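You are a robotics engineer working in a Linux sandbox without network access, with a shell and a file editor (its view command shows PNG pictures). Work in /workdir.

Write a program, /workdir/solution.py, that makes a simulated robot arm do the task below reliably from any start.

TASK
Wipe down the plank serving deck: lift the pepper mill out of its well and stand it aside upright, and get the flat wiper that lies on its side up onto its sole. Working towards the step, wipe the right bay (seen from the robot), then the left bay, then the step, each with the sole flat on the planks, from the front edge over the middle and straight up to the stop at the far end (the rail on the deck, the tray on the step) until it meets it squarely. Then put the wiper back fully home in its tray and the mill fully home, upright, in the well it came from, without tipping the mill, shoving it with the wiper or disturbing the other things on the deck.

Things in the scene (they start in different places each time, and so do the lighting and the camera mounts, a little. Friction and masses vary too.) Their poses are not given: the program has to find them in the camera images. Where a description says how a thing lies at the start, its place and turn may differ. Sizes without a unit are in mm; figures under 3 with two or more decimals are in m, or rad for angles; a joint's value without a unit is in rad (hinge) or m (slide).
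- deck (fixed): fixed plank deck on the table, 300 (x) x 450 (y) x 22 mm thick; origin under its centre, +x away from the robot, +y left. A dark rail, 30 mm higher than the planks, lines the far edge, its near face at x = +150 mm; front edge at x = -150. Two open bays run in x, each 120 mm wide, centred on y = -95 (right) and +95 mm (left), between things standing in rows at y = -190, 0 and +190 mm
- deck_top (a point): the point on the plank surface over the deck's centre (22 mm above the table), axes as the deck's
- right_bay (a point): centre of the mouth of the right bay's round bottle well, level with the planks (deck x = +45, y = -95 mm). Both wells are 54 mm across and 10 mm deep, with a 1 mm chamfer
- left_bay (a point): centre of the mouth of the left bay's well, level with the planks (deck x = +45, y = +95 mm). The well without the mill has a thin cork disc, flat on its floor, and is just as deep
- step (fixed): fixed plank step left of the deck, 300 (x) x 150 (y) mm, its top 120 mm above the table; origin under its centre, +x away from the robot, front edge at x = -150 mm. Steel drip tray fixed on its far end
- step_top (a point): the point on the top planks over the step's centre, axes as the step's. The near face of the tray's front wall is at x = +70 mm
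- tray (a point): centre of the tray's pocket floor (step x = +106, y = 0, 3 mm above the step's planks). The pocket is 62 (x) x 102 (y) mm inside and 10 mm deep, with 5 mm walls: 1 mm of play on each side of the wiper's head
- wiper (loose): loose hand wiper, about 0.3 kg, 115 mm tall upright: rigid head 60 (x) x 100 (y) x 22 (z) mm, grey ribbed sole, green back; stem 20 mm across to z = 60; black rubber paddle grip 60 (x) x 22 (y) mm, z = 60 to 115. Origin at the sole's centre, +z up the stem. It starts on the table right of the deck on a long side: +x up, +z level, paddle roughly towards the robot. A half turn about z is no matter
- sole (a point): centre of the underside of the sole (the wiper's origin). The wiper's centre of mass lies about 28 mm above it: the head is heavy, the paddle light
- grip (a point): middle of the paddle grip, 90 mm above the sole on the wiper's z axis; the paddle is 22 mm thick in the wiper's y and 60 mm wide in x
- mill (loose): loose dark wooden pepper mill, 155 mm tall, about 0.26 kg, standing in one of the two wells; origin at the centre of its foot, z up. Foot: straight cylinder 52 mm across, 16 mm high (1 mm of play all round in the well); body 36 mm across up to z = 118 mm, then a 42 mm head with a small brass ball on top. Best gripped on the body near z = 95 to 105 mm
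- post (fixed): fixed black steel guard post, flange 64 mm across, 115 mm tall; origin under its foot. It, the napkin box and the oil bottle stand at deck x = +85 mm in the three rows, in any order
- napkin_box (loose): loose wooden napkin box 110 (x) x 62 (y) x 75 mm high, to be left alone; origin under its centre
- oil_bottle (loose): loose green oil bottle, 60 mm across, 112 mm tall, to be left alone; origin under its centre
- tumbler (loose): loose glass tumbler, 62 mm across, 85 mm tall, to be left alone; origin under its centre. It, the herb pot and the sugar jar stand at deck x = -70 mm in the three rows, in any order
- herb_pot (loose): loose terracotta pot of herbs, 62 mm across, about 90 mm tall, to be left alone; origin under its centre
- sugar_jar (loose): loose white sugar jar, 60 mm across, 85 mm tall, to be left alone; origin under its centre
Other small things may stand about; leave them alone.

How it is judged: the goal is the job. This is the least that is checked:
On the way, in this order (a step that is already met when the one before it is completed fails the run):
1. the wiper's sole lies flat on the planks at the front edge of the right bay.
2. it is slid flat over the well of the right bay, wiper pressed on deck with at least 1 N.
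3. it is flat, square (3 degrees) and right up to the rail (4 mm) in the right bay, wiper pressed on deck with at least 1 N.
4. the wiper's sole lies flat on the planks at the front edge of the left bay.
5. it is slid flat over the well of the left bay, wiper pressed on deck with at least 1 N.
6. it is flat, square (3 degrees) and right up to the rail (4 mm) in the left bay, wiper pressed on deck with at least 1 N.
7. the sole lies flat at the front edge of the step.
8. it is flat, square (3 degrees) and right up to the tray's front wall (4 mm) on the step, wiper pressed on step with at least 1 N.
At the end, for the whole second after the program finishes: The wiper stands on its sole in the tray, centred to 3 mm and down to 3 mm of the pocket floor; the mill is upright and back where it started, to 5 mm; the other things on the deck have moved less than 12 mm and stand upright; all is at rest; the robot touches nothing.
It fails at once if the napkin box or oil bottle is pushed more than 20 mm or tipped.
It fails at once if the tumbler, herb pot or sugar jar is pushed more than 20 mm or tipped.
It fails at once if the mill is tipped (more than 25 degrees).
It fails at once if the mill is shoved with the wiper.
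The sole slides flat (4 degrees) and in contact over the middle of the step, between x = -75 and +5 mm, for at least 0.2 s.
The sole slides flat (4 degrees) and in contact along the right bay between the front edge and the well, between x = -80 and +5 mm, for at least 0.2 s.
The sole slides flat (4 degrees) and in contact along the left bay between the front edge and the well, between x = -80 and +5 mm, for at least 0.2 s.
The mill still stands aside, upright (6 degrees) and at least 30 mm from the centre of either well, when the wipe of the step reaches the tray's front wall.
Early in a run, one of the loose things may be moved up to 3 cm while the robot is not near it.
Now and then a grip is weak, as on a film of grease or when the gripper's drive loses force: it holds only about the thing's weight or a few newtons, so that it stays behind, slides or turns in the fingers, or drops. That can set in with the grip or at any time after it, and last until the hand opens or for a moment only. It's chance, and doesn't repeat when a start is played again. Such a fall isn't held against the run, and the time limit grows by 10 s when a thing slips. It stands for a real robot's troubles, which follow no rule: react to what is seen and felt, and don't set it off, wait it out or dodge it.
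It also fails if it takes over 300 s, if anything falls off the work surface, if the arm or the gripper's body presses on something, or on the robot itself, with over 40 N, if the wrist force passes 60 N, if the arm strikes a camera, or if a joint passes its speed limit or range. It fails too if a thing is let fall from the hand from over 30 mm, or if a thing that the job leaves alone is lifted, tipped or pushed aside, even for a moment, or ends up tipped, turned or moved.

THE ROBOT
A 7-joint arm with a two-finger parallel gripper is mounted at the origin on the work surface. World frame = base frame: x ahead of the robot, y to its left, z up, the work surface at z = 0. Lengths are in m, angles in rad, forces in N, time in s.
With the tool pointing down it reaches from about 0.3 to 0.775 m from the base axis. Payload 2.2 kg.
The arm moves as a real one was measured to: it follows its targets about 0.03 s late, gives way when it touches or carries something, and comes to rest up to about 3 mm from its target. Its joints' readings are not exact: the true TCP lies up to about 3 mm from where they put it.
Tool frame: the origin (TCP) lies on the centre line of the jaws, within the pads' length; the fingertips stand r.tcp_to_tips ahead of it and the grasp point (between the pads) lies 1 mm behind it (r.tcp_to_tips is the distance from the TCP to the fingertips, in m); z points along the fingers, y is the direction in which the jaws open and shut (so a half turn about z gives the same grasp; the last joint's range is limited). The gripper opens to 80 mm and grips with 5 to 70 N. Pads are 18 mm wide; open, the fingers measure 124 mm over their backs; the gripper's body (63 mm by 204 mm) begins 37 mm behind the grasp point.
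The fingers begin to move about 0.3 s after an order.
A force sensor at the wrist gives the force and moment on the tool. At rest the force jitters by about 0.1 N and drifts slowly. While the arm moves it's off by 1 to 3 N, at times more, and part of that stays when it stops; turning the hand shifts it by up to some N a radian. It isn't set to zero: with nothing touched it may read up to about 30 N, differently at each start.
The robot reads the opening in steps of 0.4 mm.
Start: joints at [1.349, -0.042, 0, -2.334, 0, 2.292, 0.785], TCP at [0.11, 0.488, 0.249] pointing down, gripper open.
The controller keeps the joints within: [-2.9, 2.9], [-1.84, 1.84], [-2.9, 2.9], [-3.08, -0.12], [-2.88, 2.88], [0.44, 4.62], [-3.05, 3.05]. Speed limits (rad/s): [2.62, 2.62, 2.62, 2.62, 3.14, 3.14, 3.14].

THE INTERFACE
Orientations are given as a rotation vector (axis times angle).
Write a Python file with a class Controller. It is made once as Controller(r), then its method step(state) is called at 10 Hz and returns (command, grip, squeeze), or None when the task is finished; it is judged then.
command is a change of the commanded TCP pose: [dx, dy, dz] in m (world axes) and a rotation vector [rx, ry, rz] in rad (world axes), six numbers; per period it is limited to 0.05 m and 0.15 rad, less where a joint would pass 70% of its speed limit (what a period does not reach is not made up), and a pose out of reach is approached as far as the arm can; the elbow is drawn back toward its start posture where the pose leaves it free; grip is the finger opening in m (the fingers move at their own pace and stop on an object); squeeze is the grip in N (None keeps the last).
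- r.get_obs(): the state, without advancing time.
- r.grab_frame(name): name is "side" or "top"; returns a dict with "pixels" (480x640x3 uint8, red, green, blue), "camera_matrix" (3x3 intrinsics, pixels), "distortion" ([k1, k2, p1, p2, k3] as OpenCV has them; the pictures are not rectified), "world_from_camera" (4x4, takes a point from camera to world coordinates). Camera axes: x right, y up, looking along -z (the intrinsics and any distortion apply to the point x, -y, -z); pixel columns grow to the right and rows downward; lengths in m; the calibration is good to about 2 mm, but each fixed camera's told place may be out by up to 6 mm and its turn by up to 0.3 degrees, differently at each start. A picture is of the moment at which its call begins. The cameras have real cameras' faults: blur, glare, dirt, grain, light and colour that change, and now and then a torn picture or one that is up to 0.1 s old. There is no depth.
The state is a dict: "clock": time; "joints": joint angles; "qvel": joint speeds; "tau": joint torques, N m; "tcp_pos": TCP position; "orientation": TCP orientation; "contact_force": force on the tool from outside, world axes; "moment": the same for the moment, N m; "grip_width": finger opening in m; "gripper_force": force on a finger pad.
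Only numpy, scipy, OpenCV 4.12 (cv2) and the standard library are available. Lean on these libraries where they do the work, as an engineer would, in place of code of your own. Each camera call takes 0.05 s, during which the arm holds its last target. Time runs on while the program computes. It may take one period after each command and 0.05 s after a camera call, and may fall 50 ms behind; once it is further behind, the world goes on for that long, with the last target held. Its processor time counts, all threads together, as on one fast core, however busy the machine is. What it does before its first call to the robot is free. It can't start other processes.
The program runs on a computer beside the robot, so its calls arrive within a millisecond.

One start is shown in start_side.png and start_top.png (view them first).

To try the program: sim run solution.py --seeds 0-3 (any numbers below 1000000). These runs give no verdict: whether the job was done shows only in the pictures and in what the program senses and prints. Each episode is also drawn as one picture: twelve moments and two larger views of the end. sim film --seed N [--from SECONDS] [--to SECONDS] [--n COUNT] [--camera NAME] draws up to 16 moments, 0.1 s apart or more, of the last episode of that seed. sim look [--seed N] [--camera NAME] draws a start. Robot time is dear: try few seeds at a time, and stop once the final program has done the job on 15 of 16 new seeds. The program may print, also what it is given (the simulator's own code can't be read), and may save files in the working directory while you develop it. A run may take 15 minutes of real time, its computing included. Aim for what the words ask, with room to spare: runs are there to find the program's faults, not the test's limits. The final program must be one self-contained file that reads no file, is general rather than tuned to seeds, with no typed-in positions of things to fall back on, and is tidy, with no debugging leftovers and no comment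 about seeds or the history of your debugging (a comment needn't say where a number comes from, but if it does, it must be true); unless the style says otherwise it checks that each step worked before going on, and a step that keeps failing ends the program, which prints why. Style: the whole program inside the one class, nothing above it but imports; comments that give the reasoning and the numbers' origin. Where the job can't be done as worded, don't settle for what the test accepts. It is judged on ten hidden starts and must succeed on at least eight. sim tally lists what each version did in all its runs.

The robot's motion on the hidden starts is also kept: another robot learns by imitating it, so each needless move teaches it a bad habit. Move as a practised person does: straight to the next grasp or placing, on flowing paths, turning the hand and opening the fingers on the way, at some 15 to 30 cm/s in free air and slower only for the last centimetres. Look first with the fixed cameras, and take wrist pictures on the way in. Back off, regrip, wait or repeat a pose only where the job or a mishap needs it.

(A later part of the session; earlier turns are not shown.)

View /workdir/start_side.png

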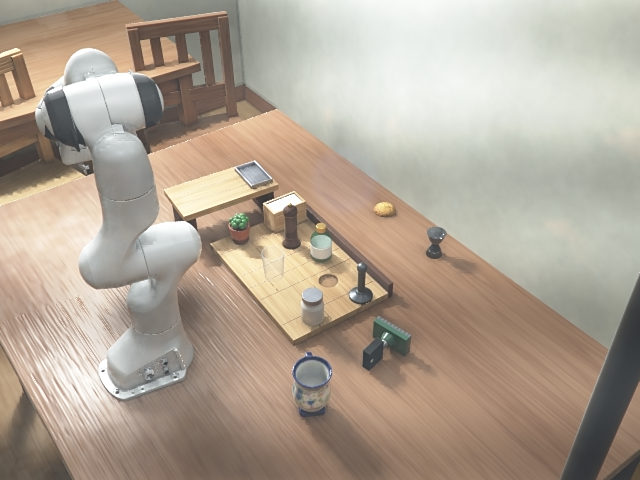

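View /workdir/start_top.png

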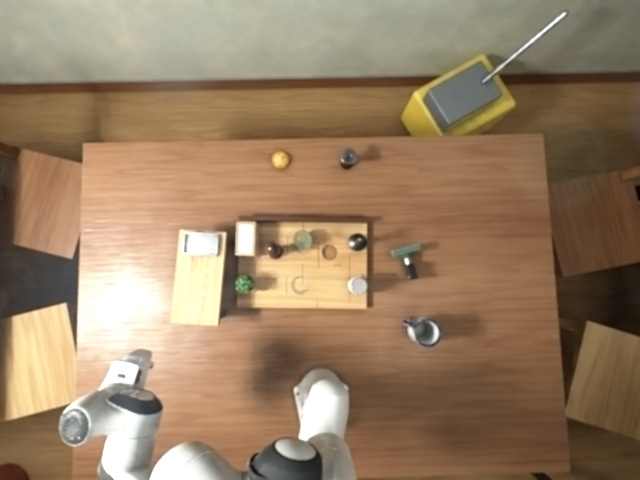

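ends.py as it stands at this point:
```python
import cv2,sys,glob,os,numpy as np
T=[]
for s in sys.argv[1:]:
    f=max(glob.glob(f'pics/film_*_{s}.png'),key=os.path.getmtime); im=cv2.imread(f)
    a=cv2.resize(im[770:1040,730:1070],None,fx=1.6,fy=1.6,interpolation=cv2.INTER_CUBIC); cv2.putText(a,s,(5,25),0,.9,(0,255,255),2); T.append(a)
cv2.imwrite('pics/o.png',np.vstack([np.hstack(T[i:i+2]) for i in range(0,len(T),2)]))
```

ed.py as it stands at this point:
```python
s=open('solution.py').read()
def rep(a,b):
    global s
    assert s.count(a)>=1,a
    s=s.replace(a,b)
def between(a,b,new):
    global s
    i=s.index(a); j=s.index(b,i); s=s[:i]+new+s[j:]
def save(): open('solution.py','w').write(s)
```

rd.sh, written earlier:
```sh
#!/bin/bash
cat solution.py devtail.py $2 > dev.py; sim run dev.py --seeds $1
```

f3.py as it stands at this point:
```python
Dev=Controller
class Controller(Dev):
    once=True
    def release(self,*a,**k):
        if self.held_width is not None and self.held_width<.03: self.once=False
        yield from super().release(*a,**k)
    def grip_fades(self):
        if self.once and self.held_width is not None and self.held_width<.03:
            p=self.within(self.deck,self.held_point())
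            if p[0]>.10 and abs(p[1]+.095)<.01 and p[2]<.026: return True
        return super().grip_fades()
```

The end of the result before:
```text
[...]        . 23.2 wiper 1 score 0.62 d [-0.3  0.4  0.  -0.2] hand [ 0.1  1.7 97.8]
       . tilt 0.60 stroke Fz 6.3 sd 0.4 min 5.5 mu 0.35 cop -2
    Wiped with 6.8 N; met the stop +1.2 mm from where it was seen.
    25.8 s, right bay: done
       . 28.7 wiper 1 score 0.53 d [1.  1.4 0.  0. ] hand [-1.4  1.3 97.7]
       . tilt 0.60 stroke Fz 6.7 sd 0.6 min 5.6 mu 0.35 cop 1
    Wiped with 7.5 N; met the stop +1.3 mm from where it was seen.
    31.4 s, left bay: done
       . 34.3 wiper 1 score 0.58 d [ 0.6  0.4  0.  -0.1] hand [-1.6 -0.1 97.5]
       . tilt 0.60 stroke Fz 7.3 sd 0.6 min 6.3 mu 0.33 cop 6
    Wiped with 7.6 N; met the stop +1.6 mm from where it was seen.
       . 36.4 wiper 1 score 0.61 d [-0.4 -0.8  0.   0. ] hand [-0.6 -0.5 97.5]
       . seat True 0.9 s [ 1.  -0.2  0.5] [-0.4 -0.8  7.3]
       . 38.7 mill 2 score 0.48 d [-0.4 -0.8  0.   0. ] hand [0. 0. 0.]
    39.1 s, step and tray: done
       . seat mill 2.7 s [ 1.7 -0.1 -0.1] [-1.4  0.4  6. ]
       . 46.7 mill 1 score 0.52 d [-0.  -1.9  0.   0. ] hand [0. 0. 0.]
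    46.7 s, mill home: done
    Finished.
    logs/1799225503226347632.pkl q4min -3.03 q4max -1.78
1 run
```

```bash
cd /workdir && sed -i 's/if self.spoil: self.wiper/if self.spoil and self.wiper[2]>.01: self.wiper/; s/if self.held_width is not None and self.held_width<.03: self.once=False/if self.held_width is not None and self.held_width<.03 and self.held_point()[2]>.015: self.once=False/' dev_B.py; sim run dev_B.py --seeds 111 | grep -v "drawn\|lying"
```

```text
seed 111: ran (48.17 s, 1.32 s of it while the program computed)
  peaks (forces smoothed over 0.04 s; joint_speed as a share of its limit): {'wrist_N': 13.9, 'joint_speed': 0.4}
  printed:
       . deck [ 0.43  -0.016  0.     0.038] step [0.377 0.3   0.    0.084] wiper [ 0.062 -0.361  0.   ] -0.02 well [ 0.045 -0.095  0.012] aside [ 0.21  -0.105  0.   ]
    8.2 s, mill aside: done
       . 13.5 wiper 1 score 0.73 d [-0.2 -0.6  0.   0. ] hand [-4.3  1.  97.6]
    17.5 s, right bay: the wiper has slid in the fingers
       . 18.1 wiper 1 score 0.59 d [13.3 17.9  0.   0.3] hand [0. 0. 0.]
       . 18.1 wiper 1 score 0.60 d [ 1.9  0.5  0.  -0.3] hand [0. 0. 0.]
       . 19.5 wiper 1 score 0.57 d [-0.3 -0.5  0.   0. ] hand [ 0.5  1.5 98.5]
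       . 20.4 wiper 1 score 0.64 d [-1.   0.7  0.  -3.3] hand [ 0.1  1.9 98.5]
    20.4 s, right bay: the wiper is held askew
       . 21.1 wiper 1 score 0.61 d [11.  18.3  0.  -0.2] hand [0. 0. 0.]
       . 21.1 wiper 1 score 0.61 d [-0.5  0.7  0.  -0.9] hand [0. 0. 0.]
       . 22.3 wiper 1 score 0.61 d [-0.2  0.1  0.   0. ] hand [ 0.2  1.1 98.7]
       . 23.3 wiper 1 score 0.60 d [-0.6 -0.1  0.  -0.6] hand [-0.   1.1 98.7]
       . tilt 0.60 stroke Fz 6.0 sd 0.4 min 5.1 mu 0.38 cop 27
    Wiped with 6.2 N; met the stop +1.7 mm from where it was seen.
    25.9 s, right bay: done
       . 28.8 wiper 1 score 0.54 d [ 1.1  1.4  0.  -0.1] hand [-2.3  1.1 98.5]
       . tilt 0.60 stroke Fz 6.6 sd 0.4 min 5.9 mu 0.31 cop 6
    Wiped with 7.3 N; met the stop +1.5 mm from where it was seen.
    31.5 s, left bay: done
       . 34.4 wiper 1 score 0.58 d [ 0.9  0.3  0.  -0.4] hand [-2.7 -0.2 98.3]
       . tilt 0.60 stroke Fz 7.1 sd 0.6 min 5.5 mu 0.30 cop 9
    Wiped with 7.3 N; met the stop +1.9 mm from where it was seen.
       . 36.5 wiper 1 score 0.62 d [-0.3 -1.   0.   0. ] hand [-1.6 -0.4 98.3]
       . seat True 0.9 s [ 0.8 -0.2  0.4] [-1.1 -1.5  7.4]
       . 38.8 mill 2 score 0.48 d [-0.2 -0.5  0.   0. ] hand [0. 0. 0.]
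    39.2 s, step and tray: done
       . seat mill 2.7 s [ 1.7 -0.2 -0.1] [-1.5  0.9  5.8]
       . 46.8 mill 1 score 0.51 d [-0.  -1.9  0.   0. ] hand [0. 0. 0.]
    46.8 s, mill home: done
    Finished.
    logs/1799225553949812775.pkl q4min -3.03 q4max -1.79
1 run
```

```bash
cd /workdir && sed -n 252,275p solution.py; sed -n 335,600p solution.py
```

```text
    def find_mill(self):
        _, seen = yield from self.find({"mill": 0.0}, self.mill, least_score=0.35)
        self.note_mill(seen)

    def note_mill(self, seen):
        """Where the hand left the mill is known better than it is seen, unless it has moved."""
        shift = np.linalg.norm(seen[:2] - self.mill[:2])
        if shift > 0.005:
            print(f"The mill is {1000 * shift:.0f} mm from where it was left.")
        self.mill = seen if shift > 0.005 else np.r_[self.mill[:2], seen[2:]]

    # ------------------------------------------------------------------ handling the wiper

    def find_wiper(self):
        kind, seen = yield from self.find({"wiper": np.pi / 2, "lying wiper": np.pi},
                                          self.wiper, least_score=0.37)
        # Half hidden in a bay, its yaw is seen up to 5 degrees wrong, and the pads hold the paddle
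        # askew rather than turn it. So if it stands about as it was left, that yaw is kept.
        if kind == "wiper" and np.abs((seen - self.wiper) * [1, 1, 0, 0.2]).max() < 0.025:
            seen[3] = self.wiper[3]
        self.wiper, self.wiper_lies = seen, kind == "lying wiper"

    def take_wiper(self):
        if self.lost:
            yield self.command(self.target)
        self.opening, self.squeeze = 0.0, 70.0

    def room_needed(self):
        """How far to the right of the lying wiper the hand must keep, to miss the deck's things.

        Low down, the gripper's body (102 mm to each side) must stay 8 mm off the right row,
        which reaches deck y = -221 mm. The open jaws allow 23 mm, and draw the paddle over.
        """
        ends = [self.within(self.deck, self.at(self.wiper, x, 0, 0)) for x in (0, -0.1)]
        x, y, z = np.transpose(ends)
        if z[0] > 0.1 or x.max() < -0.21 or x.min() > 0.22:
            return 0.0
        overlap = y.max() + 0.102 + 0.008 + 0.221
        facing = np.cos(self.wiper[3] - self.deck[3])
        if overlap > 0.03:
            raise self.Stuck("the wiper lies where the hand cannot get down to it")
        return float(np.clip(overlap, 0.0, 0.023) * np.sign(facing))

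    def see_held_wiper(self, frames=1, swing=0.0):
        """The wiper's pose by the side camera, or None if the view is blocked.

        Glare weakens the match, so a weak one still counts if it is close to where it should be.
        """
        guess = np.r_[self.held_point(), self.yaw]
        seen, score = self.locate(self.look(["side"], frames), "wiper", guess, 0.02, swing)
        return seen if score > 0.3 or np.linalg.norm((seen - guess)[:2]) < 0.004 else None

    def route_to(self, lane):
        """Way points for the sole, from where it stands to just above the start of a lane."""
        here = self.held_point()
        x, y, z = self.within(self.deck, here)
        hover = self.at(lane, self.START_X, 0, self.HOVER)
        high = np.r_[hover[:2], self.OVER_ALL]
        if abs(z - self.DECK_TOP) > 0.008:
            return [np.r_[here[:2], self.OVER_ALL], high, hover], 0.08

        # From a bay the wiper goes back along it, low down, where a drop does no harm.
        low = self.DECK_TOP + 0.016
        lane_y = self.within(self.deck, lane[:3])[1]
        if x > -0.13:       # else it was left in front of the rows
            x, y = max(x - 0.02, self.START_X), np.copysign(self.BAY_Y, y)
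        route = [self.at(self.deck, x, y, low)]
        if lane[2] > 0.1:
            return route + [self.at(self.deck, -0.1, y, self.OVER_ALL), high, hover], 0.06
        if abs(lane_y - y) > 0.02:
            # At x = -146 mm the head passes 15 mm in front of the middle row.
            route += [self.at(self.deck, -0.146, y, low),
                      self.at(self.deck, -0.146, 0.8 * lane_y, low)]
        return route + [np.r_[hover[:2], low], hover], 0.05

    def wipe(self, lane, stop_x):
        """One stroke along a lane (a pose on the planks), from the front edge to its stop."""
        if self.held_width is None:
            yield from self.take_wiper()
        ahead = self.turn(lane[3])[:, 0]
        route, blend = self.route_to(lane)
        yield from self.move(route, lane[3], blend=blend, last_speed=self.TOUCH_SPEED)

        start = self.at(lane, self.START_X, 0, 0)
        landed = yield from self.touch(start, -self.UP)
        if not landed or abs(self.held_point()[2] - lane[2]) > 0.003:
            raise self.Mishap("the wiper has slid in the fingers")
        self.anchor(start, self.UP)
        seen = self.see_held_wiper(swing=0.1)
        if seen is not None:
            # Here in the open its yaw is seen to about half a degree.
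            if abs(seen[3] - self.yaw) > np.radians(2.0):
                self.skew = seen[3] - self.yaw
                raise self.Mishap("the wiper is held askew")
            # 4 mm at the sole, 98 mm below the pads, is a tilt of 2.3 degrees.
            if abs((seen[:3] - self.held_point()) @ ahead) > 0.004:
                raise self.Mishap("the wiper has turned in the fingers")
            self.anchor(seen[:3])

        # The planks are level, so a TCP that leaves its height means a failing grip.
        level = first_level = self.state["tcp_pos"][2]
        pressures = []

        def keep_pressed():
            nonlocal level
            z = self.state["tcp_pos"][2]
            if abs(z - level) > 0.0012 or abs(z - first_level) > 0.003 or self.grip_fades():
                raise self.Mishap("the grip gave way during the stroke")
            pressures.append(self.force()[2])
            # A smooth stroke's force varies by about 0.5 N. After judder, the next one is lighter.
            if np.count_nonzero(np.abs(np.diff(pressures)) > 4.0) > 3:
                self.press_depth -= 0.0005
                raise self.Mishap("the sole judders")
            level += np.clip(z - level, -0.0003, 0.0003)
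            return level - self.press_depth

        end = self.at(lane, stop_x - 0.030, 0, 0)
        yield from self.move([end - self.HOVER * ahead], speed=self.WIPE_SPEED,
                             last_speed=self.TOUCH_SPEED, height=keep_pressed)
        met = yield from self.touch(end, ahead)
        yield self.command(self.target)
        keep_pressed()
        # Held firmly it stops 1 to 2 mm past the mark; held weakly it turns as the hand goes on.
        short = (end - self.held_point()) @ ahead
        if not met or not -0.0055 < short < 0.003:
            raise self.Mishap("the wiper did not meet the stop where it should")
        if np.mean(pressures) < 2.0:
            raise self.Mishap("the wiper was not pressed on the planks")
        print(f"Wiped with {np.mean(pressures):.1f} N; "
              f"met the stop {-1000 * short:+.1f} mm from where it was seen.")
        self.anchor(end, ahead)

    # ------------------------------------------------------------------ fingers and touch

    def reach(self, grip, yaw, squeeze, on_the_way=None):
        """Takes the empty hand to a grasp from above; the fingers start to shut as it arrives."""
        route, blends = [grip], [0.0]
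        if np.linalg.norm((grip - self.target)[:2]) > 0.015:
            # At a height of 0.19 the fingers pass over everything.
            route, blends = [np.r_[grip[:2], max(grip[2] + 0.09, 0.19)], grip], [0.08]
            if self.astride:
                route.insert(0, np.r_[self.target[:2], max(self.target[2] + 0.06, 0.19)])
                blends.insert(0, 0.04)
        path = self.plan(route, yaw, self.FREE_SPEED, blends)
        for k in range(len(path)):
            left = len(path) - k
            # The last look is as late as can be before the hand comes between camera and thing.
            if on_the_way and np.linalg.norm(path[k, :2] - path[-1, :2]) < 0.15:
                share = self.ease(np.arange(1, left + 1) / (0.6 * left))
                path[k:] += np.outer(share, on_the_way())
                on_the_way = None
            if left <= 2:
                self.opening, self.squeeze = 0.0, squeeze
            yield self.command(path[k, :3], path[k, 3])
            if self.loads[1] > 18.0:
                yield self.command(self.state["tcp_pos"] + 0.005 * self.UP)
                yield from self.move([self.target + 0.03 * self.UP])
                raise self.Mishap("the hand met something on its way in")

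    def close(self, narrowest, widest):
        """Waits for the shutting fingers and checks what they hold."""
        stalls = 0
        for _ in range(16):
            before = self.state["grip_width"]
            yield self.command(self.target)
            width = self.state["grip_width"]
            stalls = stalls + 1 if before <= width < widest else 0
            if width < narrowest or stalls > 1 or (width < widest and not self.grip_fades()):
                break
        if not narrowest <= width <= widest or self.grip_fades():
            raise self.Mishap(f"no firm grasp (the fingers are {1000 * width:.0f} mm apart)")
        self.held_width = width
        self.tare()

    def release(self, meanwhile=None):
        """Opens the fingers, and in the 0.3 s they take to start, takes the load off the arm."""
        free_width = max(self.state["grip_width"] + 0.008, 0.045 if self.lost else 0.0)
        self.opening, self.held_width, self.in_hand = self.OPEN, None, np.zeros(3)
        self.astride, self.skew = True, 0.0
        strain = np.clip(self.state["tcp_pos"] - self.target, -0.005, 0.005)
        yield self.command(self.target + strain)
        if meanwhile:
            meanwhile()
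        for _ in range(15):
            if self.state["grip_width"] > min(free_width, self.OPEN - 0.002):
                break
            yield self.command(self.target)
        self.wanted_tilt = 0.0
        self.tare()

    def touch(self, point, direction, depth=0.0):
        """Creeps the held thing towards a surface expected at point; True once it has stopped.

        Single force readings are unsure, so a touch is a stall with the target pulling ahead,
        confirmed by the force or by a second stall. Until the last `depth` before the point,
        the thing is also steered onto the line through it.
        """
        stride = self.TOUCH_SPEED * self.PERIOD
        readings, stalls = [], 0
        for k in range(int(((point - self.held_point()) @ direction + 0.009) / stride) + 2):
            readings.append(np.r_[self.state["contact_force"], self.state["moment"]])
            miss = point - self.held_point()
            gap = miss @ direction
            steer = 0.4 * (miss - gap * direction) * [1, 1, 0] if gap > depth else 0.0
            yield self.command(self.target + stride * direction + steer)
            self.check_held()
            progress = gap - (point - self.held_point()) @ direction
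            pull = (self.target - self.state["tcp_pos"]) @ direction
            stalls = stalls + 1 if k > 0 and progress < 0.4 * stride and pull > 0.0012 else 0
            usual = np.median(readings[:-1] or readings, axis=0)
            resistance = (usual[:3] - self.state["contact_force"]) @ direction
            if stalls > 1 or (stalls and resistance > 2.5):
                if direction[2] < 0 and len(readings) > 3:      # the best zero the sensor gets
                    self.rest_force, self.rest_moment = usual[:3], usual[3:]
                return True
        return False

    def seat_wiper(self, home):
        """Lowers the wiper into the tray; True once it stands firmly on the pocket's floor.

        If it lands on the rim, the wrist's moment tells on which side it is borne, and it is
        slid away from that side until it sinks in.
        """
        rim = np.inf
        for _ in range(30):
            if self.held_point()[2] < rim - 0.0015:
                if not (yield from self.touch(home, -self.UP, self.SOCKET_DEPTH)):
                    raise self.Mishap("the wiper slid in the fingers")
                rim = self.held_point()[2]
                if rim < home[2] + 0.0025:
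                    return True
            # The sensor's moments were found to be about the wrist, 0.21 m above the TCP.
            arm = self.held_point() - self.state["tcp_pos"] - 0.21 * self.UP
            moment = self.state["moment"] - self.rest_moment - np.cross(arm, self.force())
            side = np.cross(self.UP, moment)
            away = -0.0008 * side / (np.linalg.norm(side) + 1e-9)
            yield self.command(np.r_[(self.target + away)[:2], self.state["tcp_pos"][2] - 0.002])
            self.check_held()
        return False

    def check_held(self):
        if self.held_width is not None and self.state["grip_width"] < self.held_width - 0.004:
            raise self.Mishap("it has slipped out of the fingers")

    def obstructed(self):
        """A sliding sole gives single spikes of 25 N, so an obstacle must be felt twice running."""
        return min(self.loads) > 20.0

    def grip_fades(self):
        """A sound grip's pad force keeps within 5% of the order."""
        return self.state["gripper_force"] < 0.9 * self.squeeze

    def tare(self):
        self.rest_force = np.array(self.state["contact_force"])
        self.rest_moment = np.array(self.state["moment"])

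    def force(self):
        return self.state["contact_force"] - self.rest_force

    def hand_turn(self):
        return Rotation.from_rotvec(self.state["orientation"]).as_matrix()

    def held_point(self):
        """The held thing's origin (the TCP if none) as the arm's joints now put it."""
        return self.state["tcp_pos"] + self.hand_turn() @ self.in_hand

    def anchor(self, point, axis=None):
        """Notes that the held thing is now at point, or is so at least along one axis.

        This takes up both its seat in the fingers and the local error between arm and cameras.
        """
        miss = point - self.held_point()
        if axis is not None:
            miss = (miss @ axis) * axis
        self.in_hand = self.in_hand + miss @ self.hand_turn()

    # ------------------------------------------------------------------ motion

    def command(self, target, yaw=None):
        """The change of pose that takes the commanded TCP to target."""
        before = self.attitude(self.yaw, self.tilt - self.lean(self.target))
        shift = target - self.target
        self.target, self.yaw = np.array(target), self.yaw if yaw is None else yaw
        self.tilt += np.clip(self.wanted_tilt - self.tilt, -0.004, 0.004)
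        after = self.attitude(self.yaw, self.tilt - self.lean(self.target))
        return np.r_[shift, (after * before.inv()).as_rotvec()]

    @staticmethod
    def lean(target):
        """At 0.29 m from the base the elbow is at its limit, so there the wrist leans outwards."""
```

```bash
cd /workdir && sed -i 's/"""A sliding sole gives single spikes of 25 N, so an obstacle must be felt twice running."""/"""A juddering sole gives spikes of over 25 N, so an obstacle must be felt twice running."""/' solution.py && awk 'length>100{print FILENAME": "FNR": "length}' solution.py; cat > brief.awk <<'E'
/^seed.*ran|^seed.*[a-z]+ \(/{printf "\n%s %s %s%s", $1,$2,$3,$4; next}
/peaks/{sub(/.*\{/,""); printf " %s |", $0; next}
/Wiped/{printf " %sN%s", $3, $8; next}
/done$|printed|drawn| run$/{next}
{printf " [%s]", $0}
E
sim run solution.py --seeds 120-123 > v1.txt; awk -f brief.awk v1.txt; sim run solution.py --seeds 124-127 > v2.txt; awk -f brief.awk v2.txt; python3 ends.py 120 121 122 123 124 125 126 127
```

View /workdir/pics/o.png

```text

seed 120: ran(41.51 'wrist_N': 8.78, 'joint_speed': 0.53} | 5.4N+1.3 5.6N+1.4 6.2N+1.6 [    Finished.]
seed 121: ran(41.66 'wrist_N': 9.5, 'joint_speed': 0.43} | 6.7N+1.0 6.8N+0.8 6.8N+1.7 [    Finished.]
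seed 122: ran(41.63 'wrist_N': 9.64, 'joint_speed': 0.37} | 7.0N+1.4 7.2N+1.4 6.6N+1.7 [    Finished.]
seed 123: ran(44.12 'wrist_N': 11.36, 'joint_speed': 0.49} | [    14.7 s, right bay: the grip went weak at the lift] 5.4N+1.3 5.9N+0.2 6.5N-0.0 [    Finished.]
seed 124: ran(41.45 'wrist_N': 10.06, 'joint_speed': 0.42} | 6.1N+1.7 6.6N+1.6 6.8N+1.7 [    Finished.]
seed 125: ran(41.64 'wrist_N': 9.09, 'joint_speed': 0.48} | 6.9N+1.4 6.6N+1.6 7.5N+1.5 [    Finished.]
seed 126: ran(47.45 'wrist_N': 9.37, 'joint_speed': 0.38} | [    17.4 s, right bay: the wiper has slid in the fingers] 7.2N+1.9 [    25.9 s, left bay: the wiper has slid in the fingers] 6.6N-0.1 6.9N-2.3 [    Finished.]
seed 127: ran(41.18 'wrist_N': 10.79, 'joint_speed': 0.38} | 6.8N+1.5 6.9N+1.3 7.0N+1.5 [    Finished.]
```

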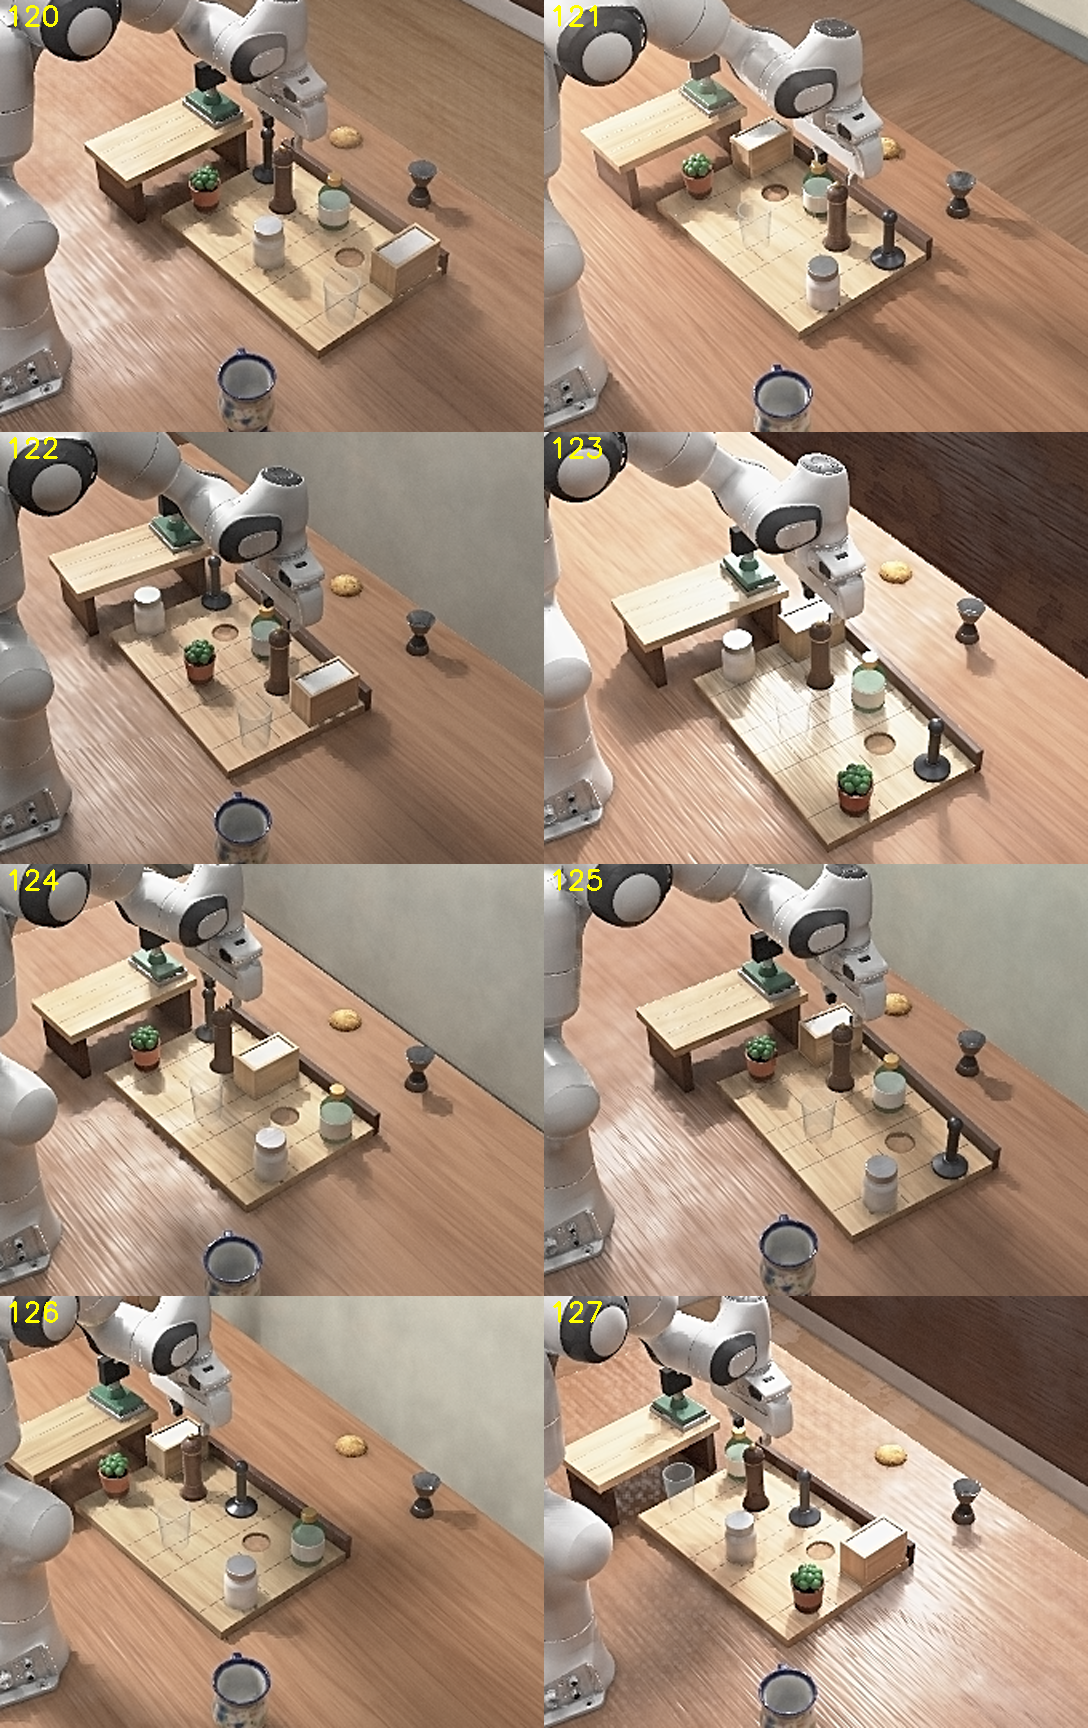

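```bash
cd /workdir && ./rd.sh 126-126 | grep -v "drawn\|lying"; L=$(ls logs/*.pkl | tail -1); python3 pitch.py $L; cp $L /tmp/126.pkl; ./rd.sh 123-123 | grep -v "drawn\|lying"; python3 pitch.py $(ls logs/*.pkl | tail -1)
```

```text
seed 126: ran (40.74 s, 0.94 s of it while the program computed)
  peaks (forces smoothed over 0.04 s; joint_speed as a share of its limit): {'wrist_N': 11.57, 'joint_speed': 0.37}
  printed:
       . deck [0.414 0.076 0.    0.102] step [0.31  0.384 0.    0.143] wiper [ 0.079 -0.369  0.   ] -0.02 well [0.045 0.095 0.012] aside [0.21  0.095 0.   ]
    7.2 s, mill aside: done
       . 13.1 wiper 1 score 0.63 d [-2.1  2.2  0.   0. ] hand [-4.3  0.9 97.4]
       . 16.4 wiper 1 score 0.56 d [-1.9 -0.8  0.   0.2] hand [-6.2 -1.4 97. ]
       . tilt 0.60 stroke Fz 6.1 sd 0.6 min 4.9 mu 0.26 cop -16
    Wiped with 6.7 N; met the stop +0.9 mm from where it was seen.
    19.1 s, right bay: done
       . 22.0 wiper 1 score 0.50 d [ 0.8  0.4  0.  -0.5] hand [-9.1 -0.9 96.9]
       . tilt 0.60 stroke Fz 6.5 sd 0.4 min 5.6 mu 0.25 cop -15
    Wiped with 7.2 N; met the stop +1.2 mm from where it was seen.
    24.6 s, left bay: done
       . 27.6 wiper 1 score 0.45 d [-0.5 -0.8  0.   0.1] hand [-9.4 -1.2 96.7]
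       . tilt 0.60 stroke Fz 6.6 sd 0.6 min 5.4 mu 0.27 cop -5
    Wiped with 6.8 N; met the stop -2.2 mm from where it was seen.
       . 29.6 wiper 1 score 0.58 d [-4.2 -1.4  0.   0. ] hand [-5.8 -0.5 96.7]
       . seat True 0.9 s [ 1.1 -0.3  0.5] [-0.1 -1.3  7.1]
       . 31.9 mill 2 score 0.50 d [0.6 1.4 0.  0. ] hand [0. 0. 0.]
    32.3 s, step and tray: done
       . seat mill 2.7 s [ 1.6  0.2 -0.1] [-1.4 -1.1  6.2]
       . 39.4 mill 1 score 0.38 d [-1.8 -0.1  0.   0. ] hand [0. 0. 0.]
    39.4 s, mill home: done
    Finished.
    logs/1799225716525072201.pkl q4min -3.04 q4max -1.85
1 run
13.1 wiper sole-tcp [ -6.25   1.42 -97.41] dyaw,pitch [0.22 0.6 ] hand pitch -0.06 in step [ 150.94 -689.94   -0.  ]
16.4 wiper sole-tcp [ -8.13   0.83 -96.96] dyaw,pitch [ 0.2  -0.15] hand pitch -0.62 in step [ -66.99 -409.68   22.  ]
22.0 wiper sole-tcp [ -8.4    1.25 -96.92] dyaw,pitch [-0.52 -0.57] hand pitch -0.56 in step [ -56.94 -218.97   22.  ]
27.6 wiper sole-tcp [ -9.98   0.43 -96.68] dyaw,pitch [-0.08 -0.45] hand pitch -0.45 in step [-121.9    -0.25  120.  ]
29.6 wiper sole-tcp [-10.15  -0.36 -96.68] dyaw,pitch [-0.14  0.31] hand pitch -0.34 in step [ 37.65  -1.25 120.51]
31.9 mill sole-tcp [ -9.43   0.59 -97.18] dyaw,pitch [-0.02  0.25] hand pitch -0.55 in step [103.63   1.64 123.  ]
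seed 123: ran (41.55 s, 0.95 s of it while the program computed)
  peaks (forces smoothed over 0.04 s; joint_speed as a share of its limit): {'wrist_N': 11.15, 'joint_speed': 0.47}
  printed:
       . deck [ 0.435 -0.148  0.    -0.06 ] step [ 0.383  0.183  0.    -0.084] wiper [ 0.088 -0.345  0.   ] 0.14 well [0.045 0.095 0.012] aside [0.21  0.095 0.   ]
    8.0 s, mill aside: done
       . 13.8 wiper 1 score 0.52 d [8.3 1.3 0.  0. ] hand [-4.2  1.1 97.7]
       . 17.1 wiper 1 score 0.47 d [0.3 0.6 0.  0.4] hand [ 4.2  0.5 97.2]
       . tilt 0.60 stroke Fz 4.8 sd 0.5 min 3.9 mu 0.30 cop -12
    Wiped with 5.2 N; met the stop +1.3 mm from where it was seen.
    19.8 s, right bay: done
       . 22.7 wiper 1 score 0.32 d [ 1.   0.6  0.  -0.3] hand [ 3.2 -0.2 97.1]
       . tilt 0.60 stroke Fz 5.1 sd 0.5 min 3.9 mu 0.35 cop 6
    Wiped with 5.8 N; met the stop +0.8 mm from where it was seen.
    25.4 s, left bay: done
       . 28.4 wiper 1 score 0.49 d [-0.1  0.9  0.  -0.4] hand [ 3.4 -0.8 96.6]
       . tilt 0.60 stroke Fz 6.2 sd 0.5 min 5.6 mu 0.28 cop -4
    Wiped with 6.6 N; met the stop -0.1 mm from where it was seen.
       . 30.4 wiper 1 score 0.35 d [-1.7 -1.3  0.   0. ] hand [ 5.2 -1.8 96.7]
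       . seat True 0.9 s [0.7 0.  0.5] [-0.6 -0.5  6.4]
       . 32.7 mill 2 score 0.54 d [-0.3  0.4  0.   0. ] hand [0. 0. 0.]
    33.1 s, step and tray: done
       . seat mill 2.7 s [ 1.6 -0.1 -0.1] [-1.6 -0.1  6.9]
       . 40.2 mill 1 score 0.61 d [-0.9 -2.   0.   0. ] hand [0. 0. 0.]
    40.2 s, mill home: done
    Finished.
    logs/1799225742293873079.pkl q4min -3.02 q4max -1.42
1 run
13.8 wiper sole-tcp [  4.19  -0.45 -97.71] dyaw,pitch [ 0.34 -0.1 ] hand pitch -0.04 in step [ 213.39 -661.6     0.  ]
17.1 wiper sole-tcp [  4.47   0.14 -97.22] dyaw,pitch [ 0.26 -0.24] hand pitch -0.52 in step [ -38.7  -423.13   22.  ]
22.7 wiper sole-tcp [  4.19   0.83 -97.12] dyaw,pitch [-0.37 -0.24] hand pitch -0.61 in step [ -42.13 -232.95   22.  ]
28.4 wiper sole-tcp [  3.15   1.76 -96.65] dyaw,pitch [-0.34 -0.14] hand pitch -0.55 in step [-121.37    1.84  120.  ]
30.4 wiper sole-tcp [  3.67   0.29 -96.65] dyaw,pitch [-0.58  0.68] hand pitch -0.31 in step [ 40.46  -1.59 120.55]
32.7 mill sole-tcp [  4.36   1.06 -97.23] dyaw,pitch [-0.47  0.21] hand pitch -0.47 in step [105.95   1.95 123.  ]
```

```bash
cd /workdir && cat > e13.py <<'E'
from ed import *
rep('''        # Held firmly it stops 1 to 2 mm past the mark; held weakly it turns as the hand goes on.
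''','''        # Held weakly, the wiper turns as the hand goes on. Held firmly it stops dead, though a
        # step that lies partly outside the picture may have been seen 4 mm from where it is.
''')
rep("not -0.0055 < short < 0.003","abs(short) > 0.0075")
save()
E
python3 e13.py; grep -n "abs(short)" solution.py; sim run solution.py --seeds 128-131 > v1.txt; awk -f brief.awk v1.txt; sim run solution.py --seeds 132-135 > v2.txt; awk -f brief.awk v2.txt; python3 ends.py 128 129 130 131 132 133 134 135
```

View /workdir/pics/o.png

```text
436:        if not met or abs(short) > 0.0075:

seed 128: ran(45.16 'wrist_N': 12.84, 'joint_speed': 0.37} | [    11.9 s, right bay: the wiper jammed or slipped on its way up] 6.7N+1.5 6.9N+1.0 6.9N+1.4 [    Finished.]
seed 129: ran(41.19 'wrist_N': 8.86, 'joint_speed': 0.49} | 5.2N+1.6 5.3N+1.6 6.1N+1.9 [    Finished.]
seed 130: ran(43.39 'wrist_N': 9.07, 'joint_speed': 0.39} | [    14.0 s, right bay: the grip went weak at the lift] 7.0N+1.2 6.8N+1.1 6.8N+1.6 [    Finished.]
seed 131: ran(49.59 'wrist_N': 10.03, 'joint_speed': 0.46} | [    13.1 s, right bay: the wiper jammed or slipped on its way up] [    19.3 s, right bay: the grip went weak at the lift] 6.1N+1.6 6.4N+1.6 7.0N+1.7 [    Finished.]
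seed 132: ran(41.6 'wrist_N': 12.17, 'joint_speed': 0.38} | 6.3N+1.6 6.3N+1.4 6.7N+2.2 [    Finished.]
seed 133: ran(42.02 'wrist_N': 9.99, 'joint_speed': 0.45} | 5.7N+1.5 5.7N+1.7 6.5N+1.5 [    Finished.]
seed 134: ran(46.15 'wrist_N': 10.27, 'joint_speed': 0.47} | [    12.3 s, right bay: the wiper jammed or slipped on its way up] 5.9N+1.7 6.3N+1.8 7.0N+2.1 [    Finished.]
seed 135: ran(41.71 'wrist_N': 13.12, 'joint_speed': 0.39} | 6.5N+1.5 6.6N+1.4 7.3N+1.0 [    Finished.]
```

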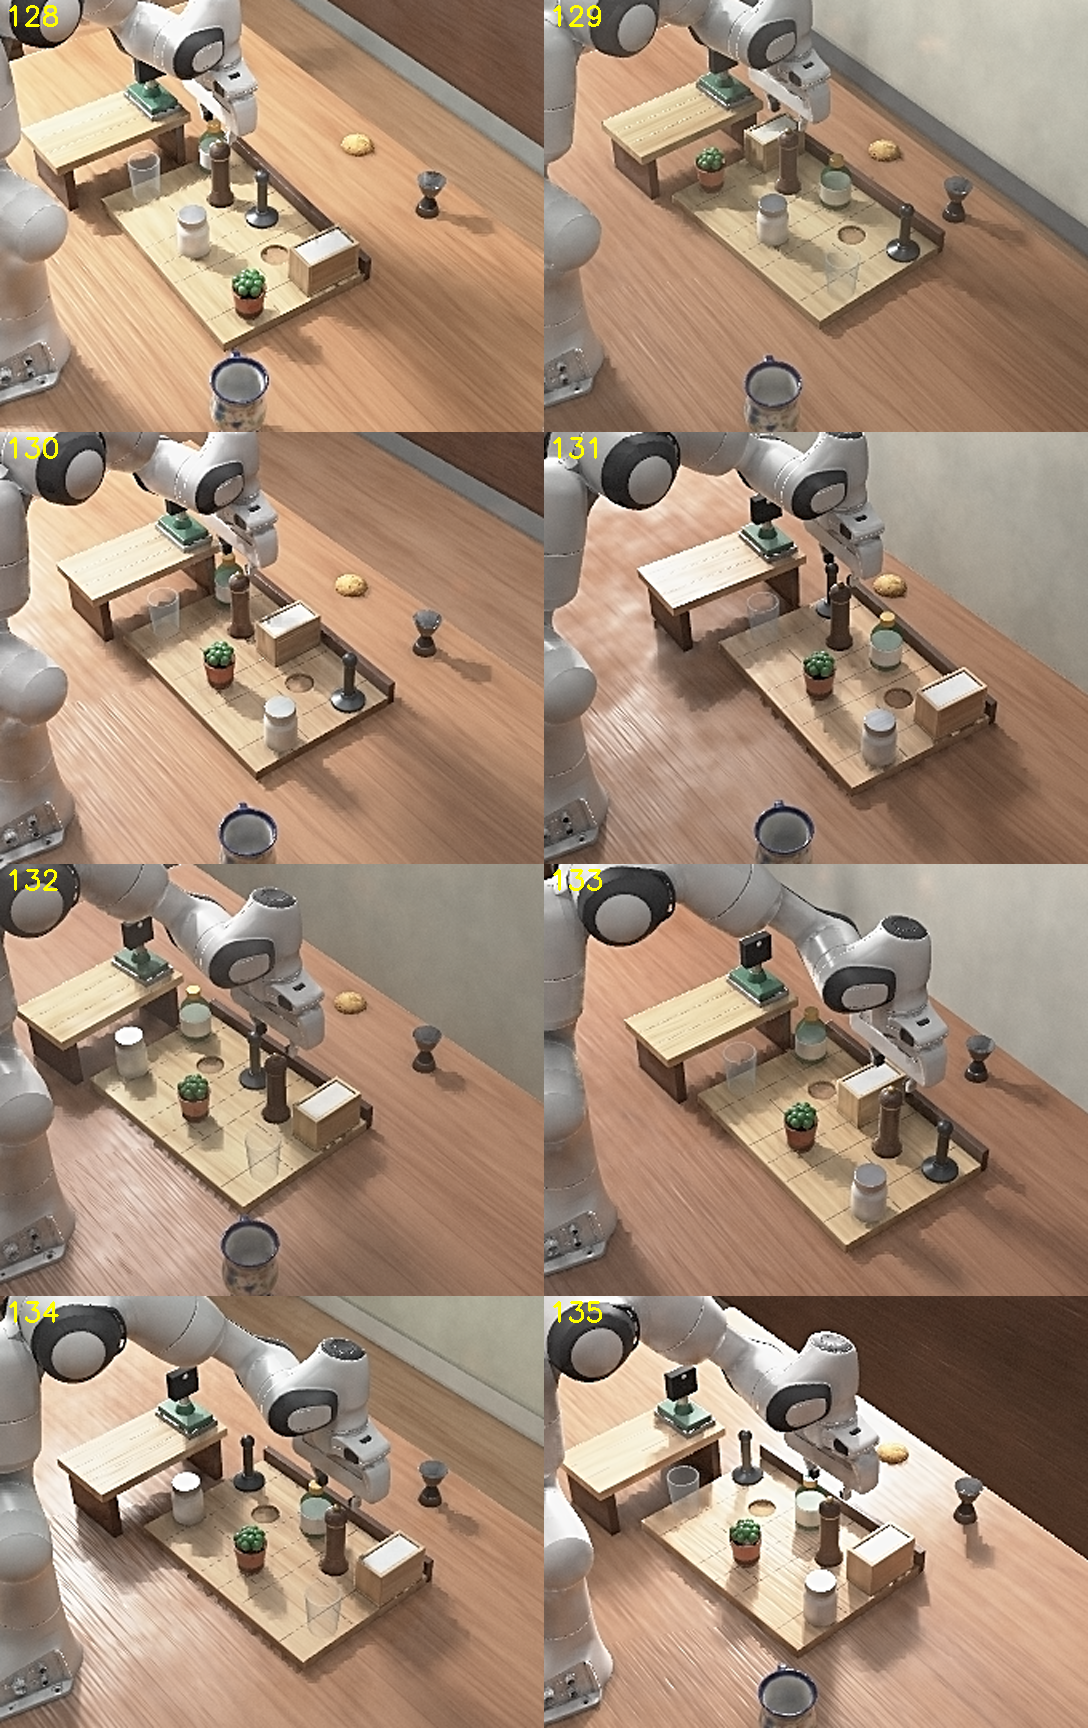

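```bash
cd /workdir && python3 - <<'E'
import pickle,cv2
log,fr,info=pickle.load(open('/tmp/126.pkl','rb'))
cv2.imwrite('pics/o.png',cv2.resize(fr[0][2]['side'][0]['pixels'][...,::-1],None,fx=1.5,fy=1.5))
E
```

View /workdir/pics/o.png

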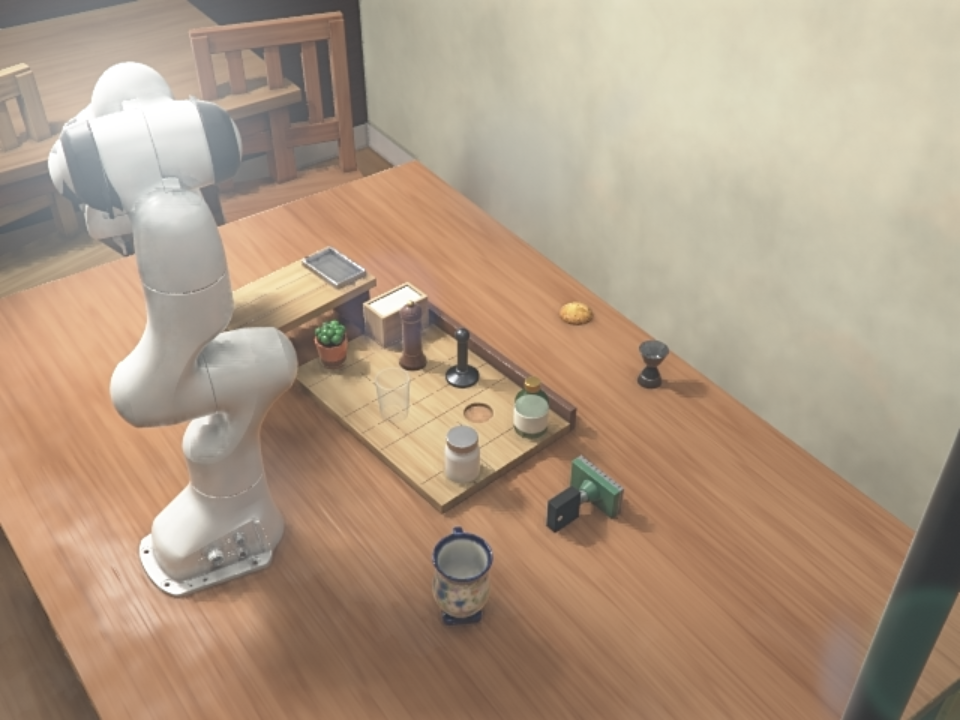

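```bash
cd /workdir && sed -i 's/# step that lies partly outside the picture may have been seen 4 mm from where it is./# step partly hidden by the arm at the start may have been seen 4 mm from where it is./' solution.py && sed -n 432,437p solution.py && sim tally | tail -2; sim run solution.py --seeds 136-139 > v1.txt; awk -f brief.awk v1.txt; sim run solution.py --seeds 140-143 > v2.txt; awk -f brief.awk v2.txt; echo; python3 ends.py 136 137 138 139 140 141 142 143; sim tally | tail -3
```

View /workdir/pics/o.png

```text
        keep_pressed()
        # Held weakly, the wiper turns as the hand goes on. Held firmly it stops dead, though a
        # step partly hidden by the arm at the start may have been seen 4 mm from where it is.
        short = (end - self.held_point()) @ ahead
        if not met or abs(short) > 0.0075:
            raise self.Mishap("the wiper did not meet the stop where it should")
version 34, solution.py: 8 runs, on seeds 128-135; peak wrist force 13 N, highest fall 0 mm, largest shift of a thing to be left alone 1 mm
The program as it stands hasn't run.

seed 136: ran(41.31 'wrist_N': 9.35, 'joint_speed': 0.41} | 6.3N+2.1 6.3N+1.7 6.7N+1.7 [    Finished.]
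seed 137: ran(41.33 'wrist_N': 11.91, 'joint_speed': 0.4} | 6.9N+1.4 6.9N+1.3 7.3N+0.9 [    Finished.]
seed 138: ran(41.98 'wrist_N': 9.51, 'joint_speed': 0.44} | 5.7N+1.7 6.0N+1.3 6.5N+1.2 [    Finished.]
seed 139: ran(41.71 'wrist_N': 9.03, 'joint_speed': 0.38} | 6.5N+1.8 6.6N+1.2 6.7N+1.4 [    Finished.]
seed 140: ran(41.67 'wrist_N': 8.03, 'joint_speed': 0.4} | 6.0N+1.7 5.9N+1.7 5.9N+1.6 [    Finished.]
seed 141: ran(41.31 'wrist_N': 9.58, 'joint_speed': 0.37} | 6.8N+1.6 6.7N+1.9 7.1N+1.5 [    Finished.]
seed 142: ran(41.62 'wrist_N': 8.71, 'joint_speed': 0.44} | 5.1N+1.7 5.4N+1.9 5.8N+1.7 [    Finished.]
seed 143: ran(41.11 'wrist_N': 11.31, 'joint_speed': 0.38} | 6.9N+1.4 7.2N-0.3 7.3N+0.3 [    Finished.]
version 33, dev.py: 2 runs, on seeds 123,126; peak wrist force 12 N, highest fall 0 mm, largest shift of a thing to be left alone 1 mm
version 34, solution.py: 8 runs, on seeds 128-135; peak wrist force 13 N, highest fall 0 mm, largest shift of a thing to be left alone 1 mm
version 35, solution.py as it stands: 8 runs, on seeds 136-143; peak wrist force 12 N, highest fall 0 mm, largest shift of a thing to be left alone 1 mm
```

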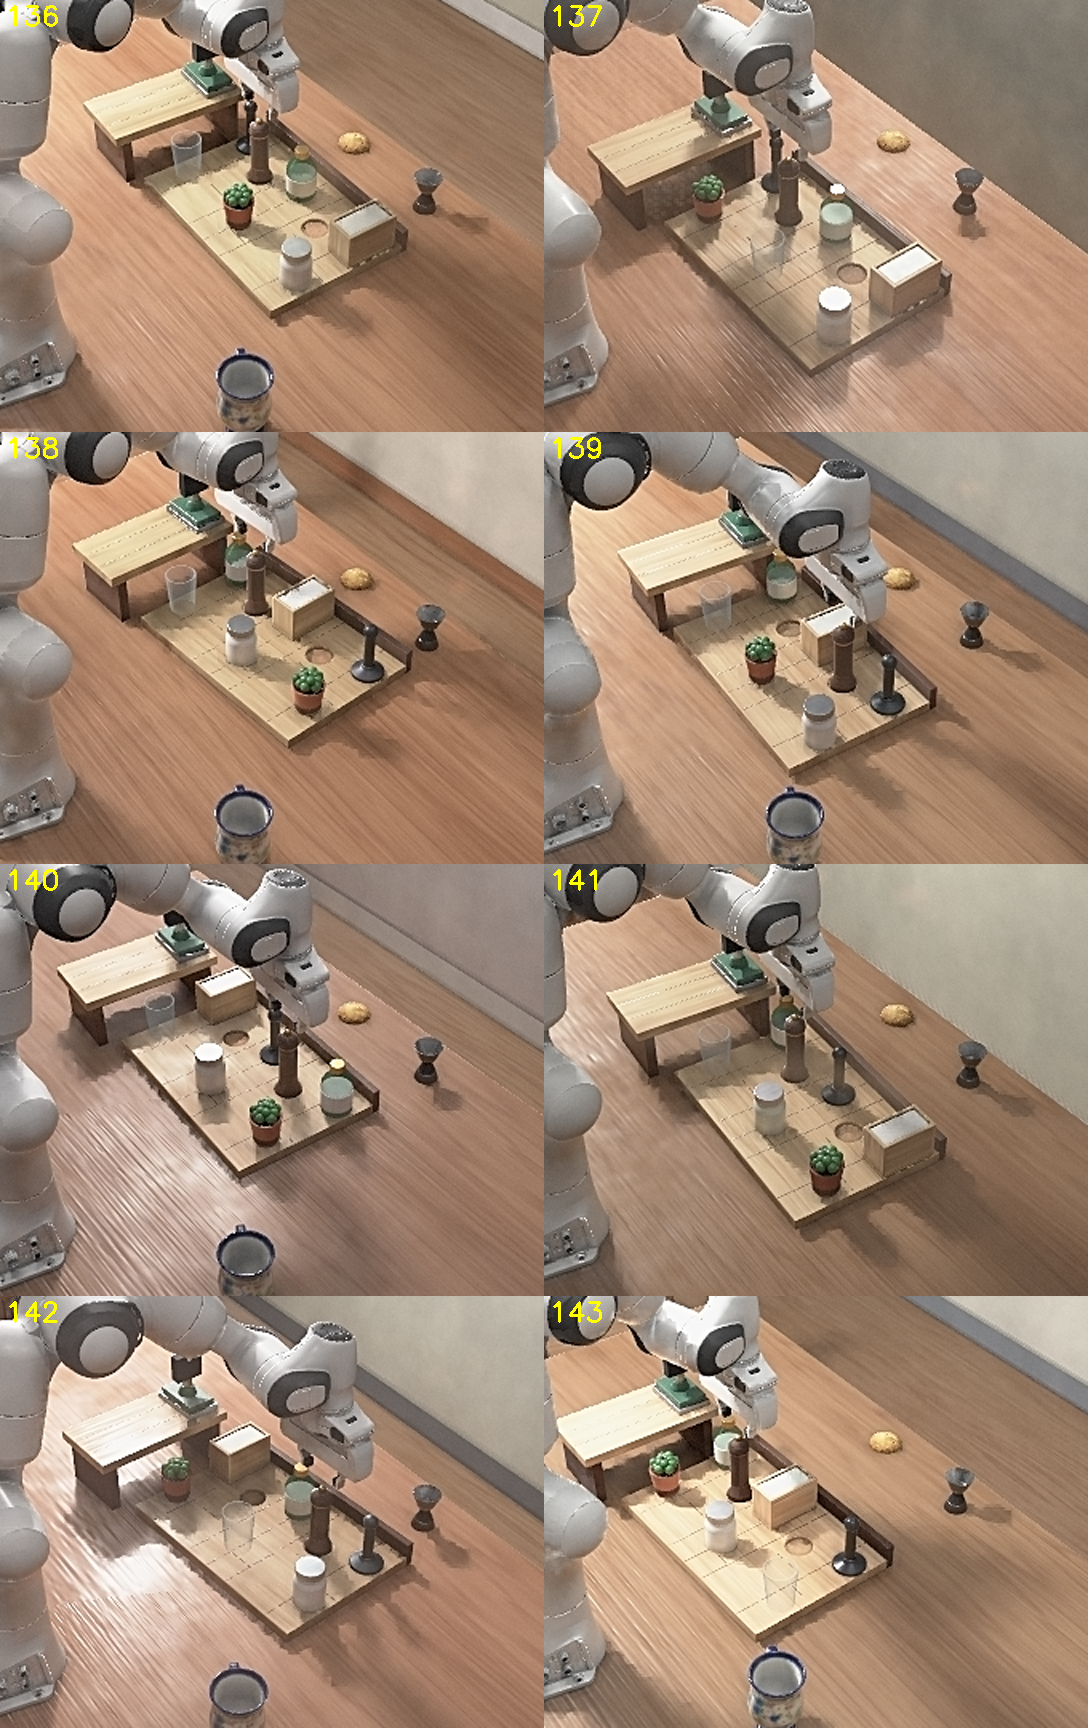

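```bash
cd /workdir && sim tally | cut -c1-175; python3 -c "
import ast;t=ast.parse(open('solution.py').read());print([type(n).__name__ for n in t.body])"
```

```text
versions 1-23: 68 runs
version 24, dev.py: 4 runs, on seeds 11-14; peak wrist force 11 N, highest fall 0 mm, largest shift of a thing to be left alone 1 mm
version 25, dev.py: 2 runs, on seeds 19,102; peak wrist force 11 N, highest fall 0 mm, largest shift of a thing to be left alone 1 mm
version 26, solution.py: 16 runs, on seeds 104-119; peak wrist force 15 N, highest fall 0 mm, largest shift of a thing to be left alone 1 mm
version 27, dev.py: 1 runs, on seeds 118; peak wrist force 10 N, highest fall 0 mm, largest shift of a thing to be left alone 1 mm
version 28, dev.py: 1 runs, on seeds 118; peak wrist force 10 N, highest fall 0 mm, largest shift of a thing to be left alone 1 mm
version 29, dev_A.py: 1 runs, on seeds 118; peak wrist force 10 N, highest fall 0 mm, largest shift of a thing to be left alone 1 mm
version 30, dev_B.py: 1 runs, on seeds 111; peak wrist force 13 N, highest fall 0 mm, largest shift of a thing to be left alone 1 mm
version 31, dev_B.py: 1 runs, on seeds 111; peak wrist force 14 N, highest fall 0 mm, largest shift of a thing to be left alone 1 mm
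version 32, solution.py: 8 runs, on seeds 120-127; peak wrist force 11 N, highest fall 0 mm, largest shift of a thing to be left alone 1 mm
version 33, dev.py: 2 runs, on seeds 123,126; peak wrist force 12 N, highest fall 0 mm, largest shift of a thing to be left alone 1 mm
version 34, solution.py: 8 runs, on seeds 128-135; peak wrist force 13 N, highest fall 0 mm, largest shift of a thing to be left alone 1 mm
version 35, solution.py as it stands: 8 runs, on seeds 136-143; peak wrist force 12 N, highest fall 0 mm, largest shift of a thing to be left alone 1 mm
['ImportFrom', 'Import', 'Import', 'ImportFrom', 'ImportFrom', 'ClassDef']
```

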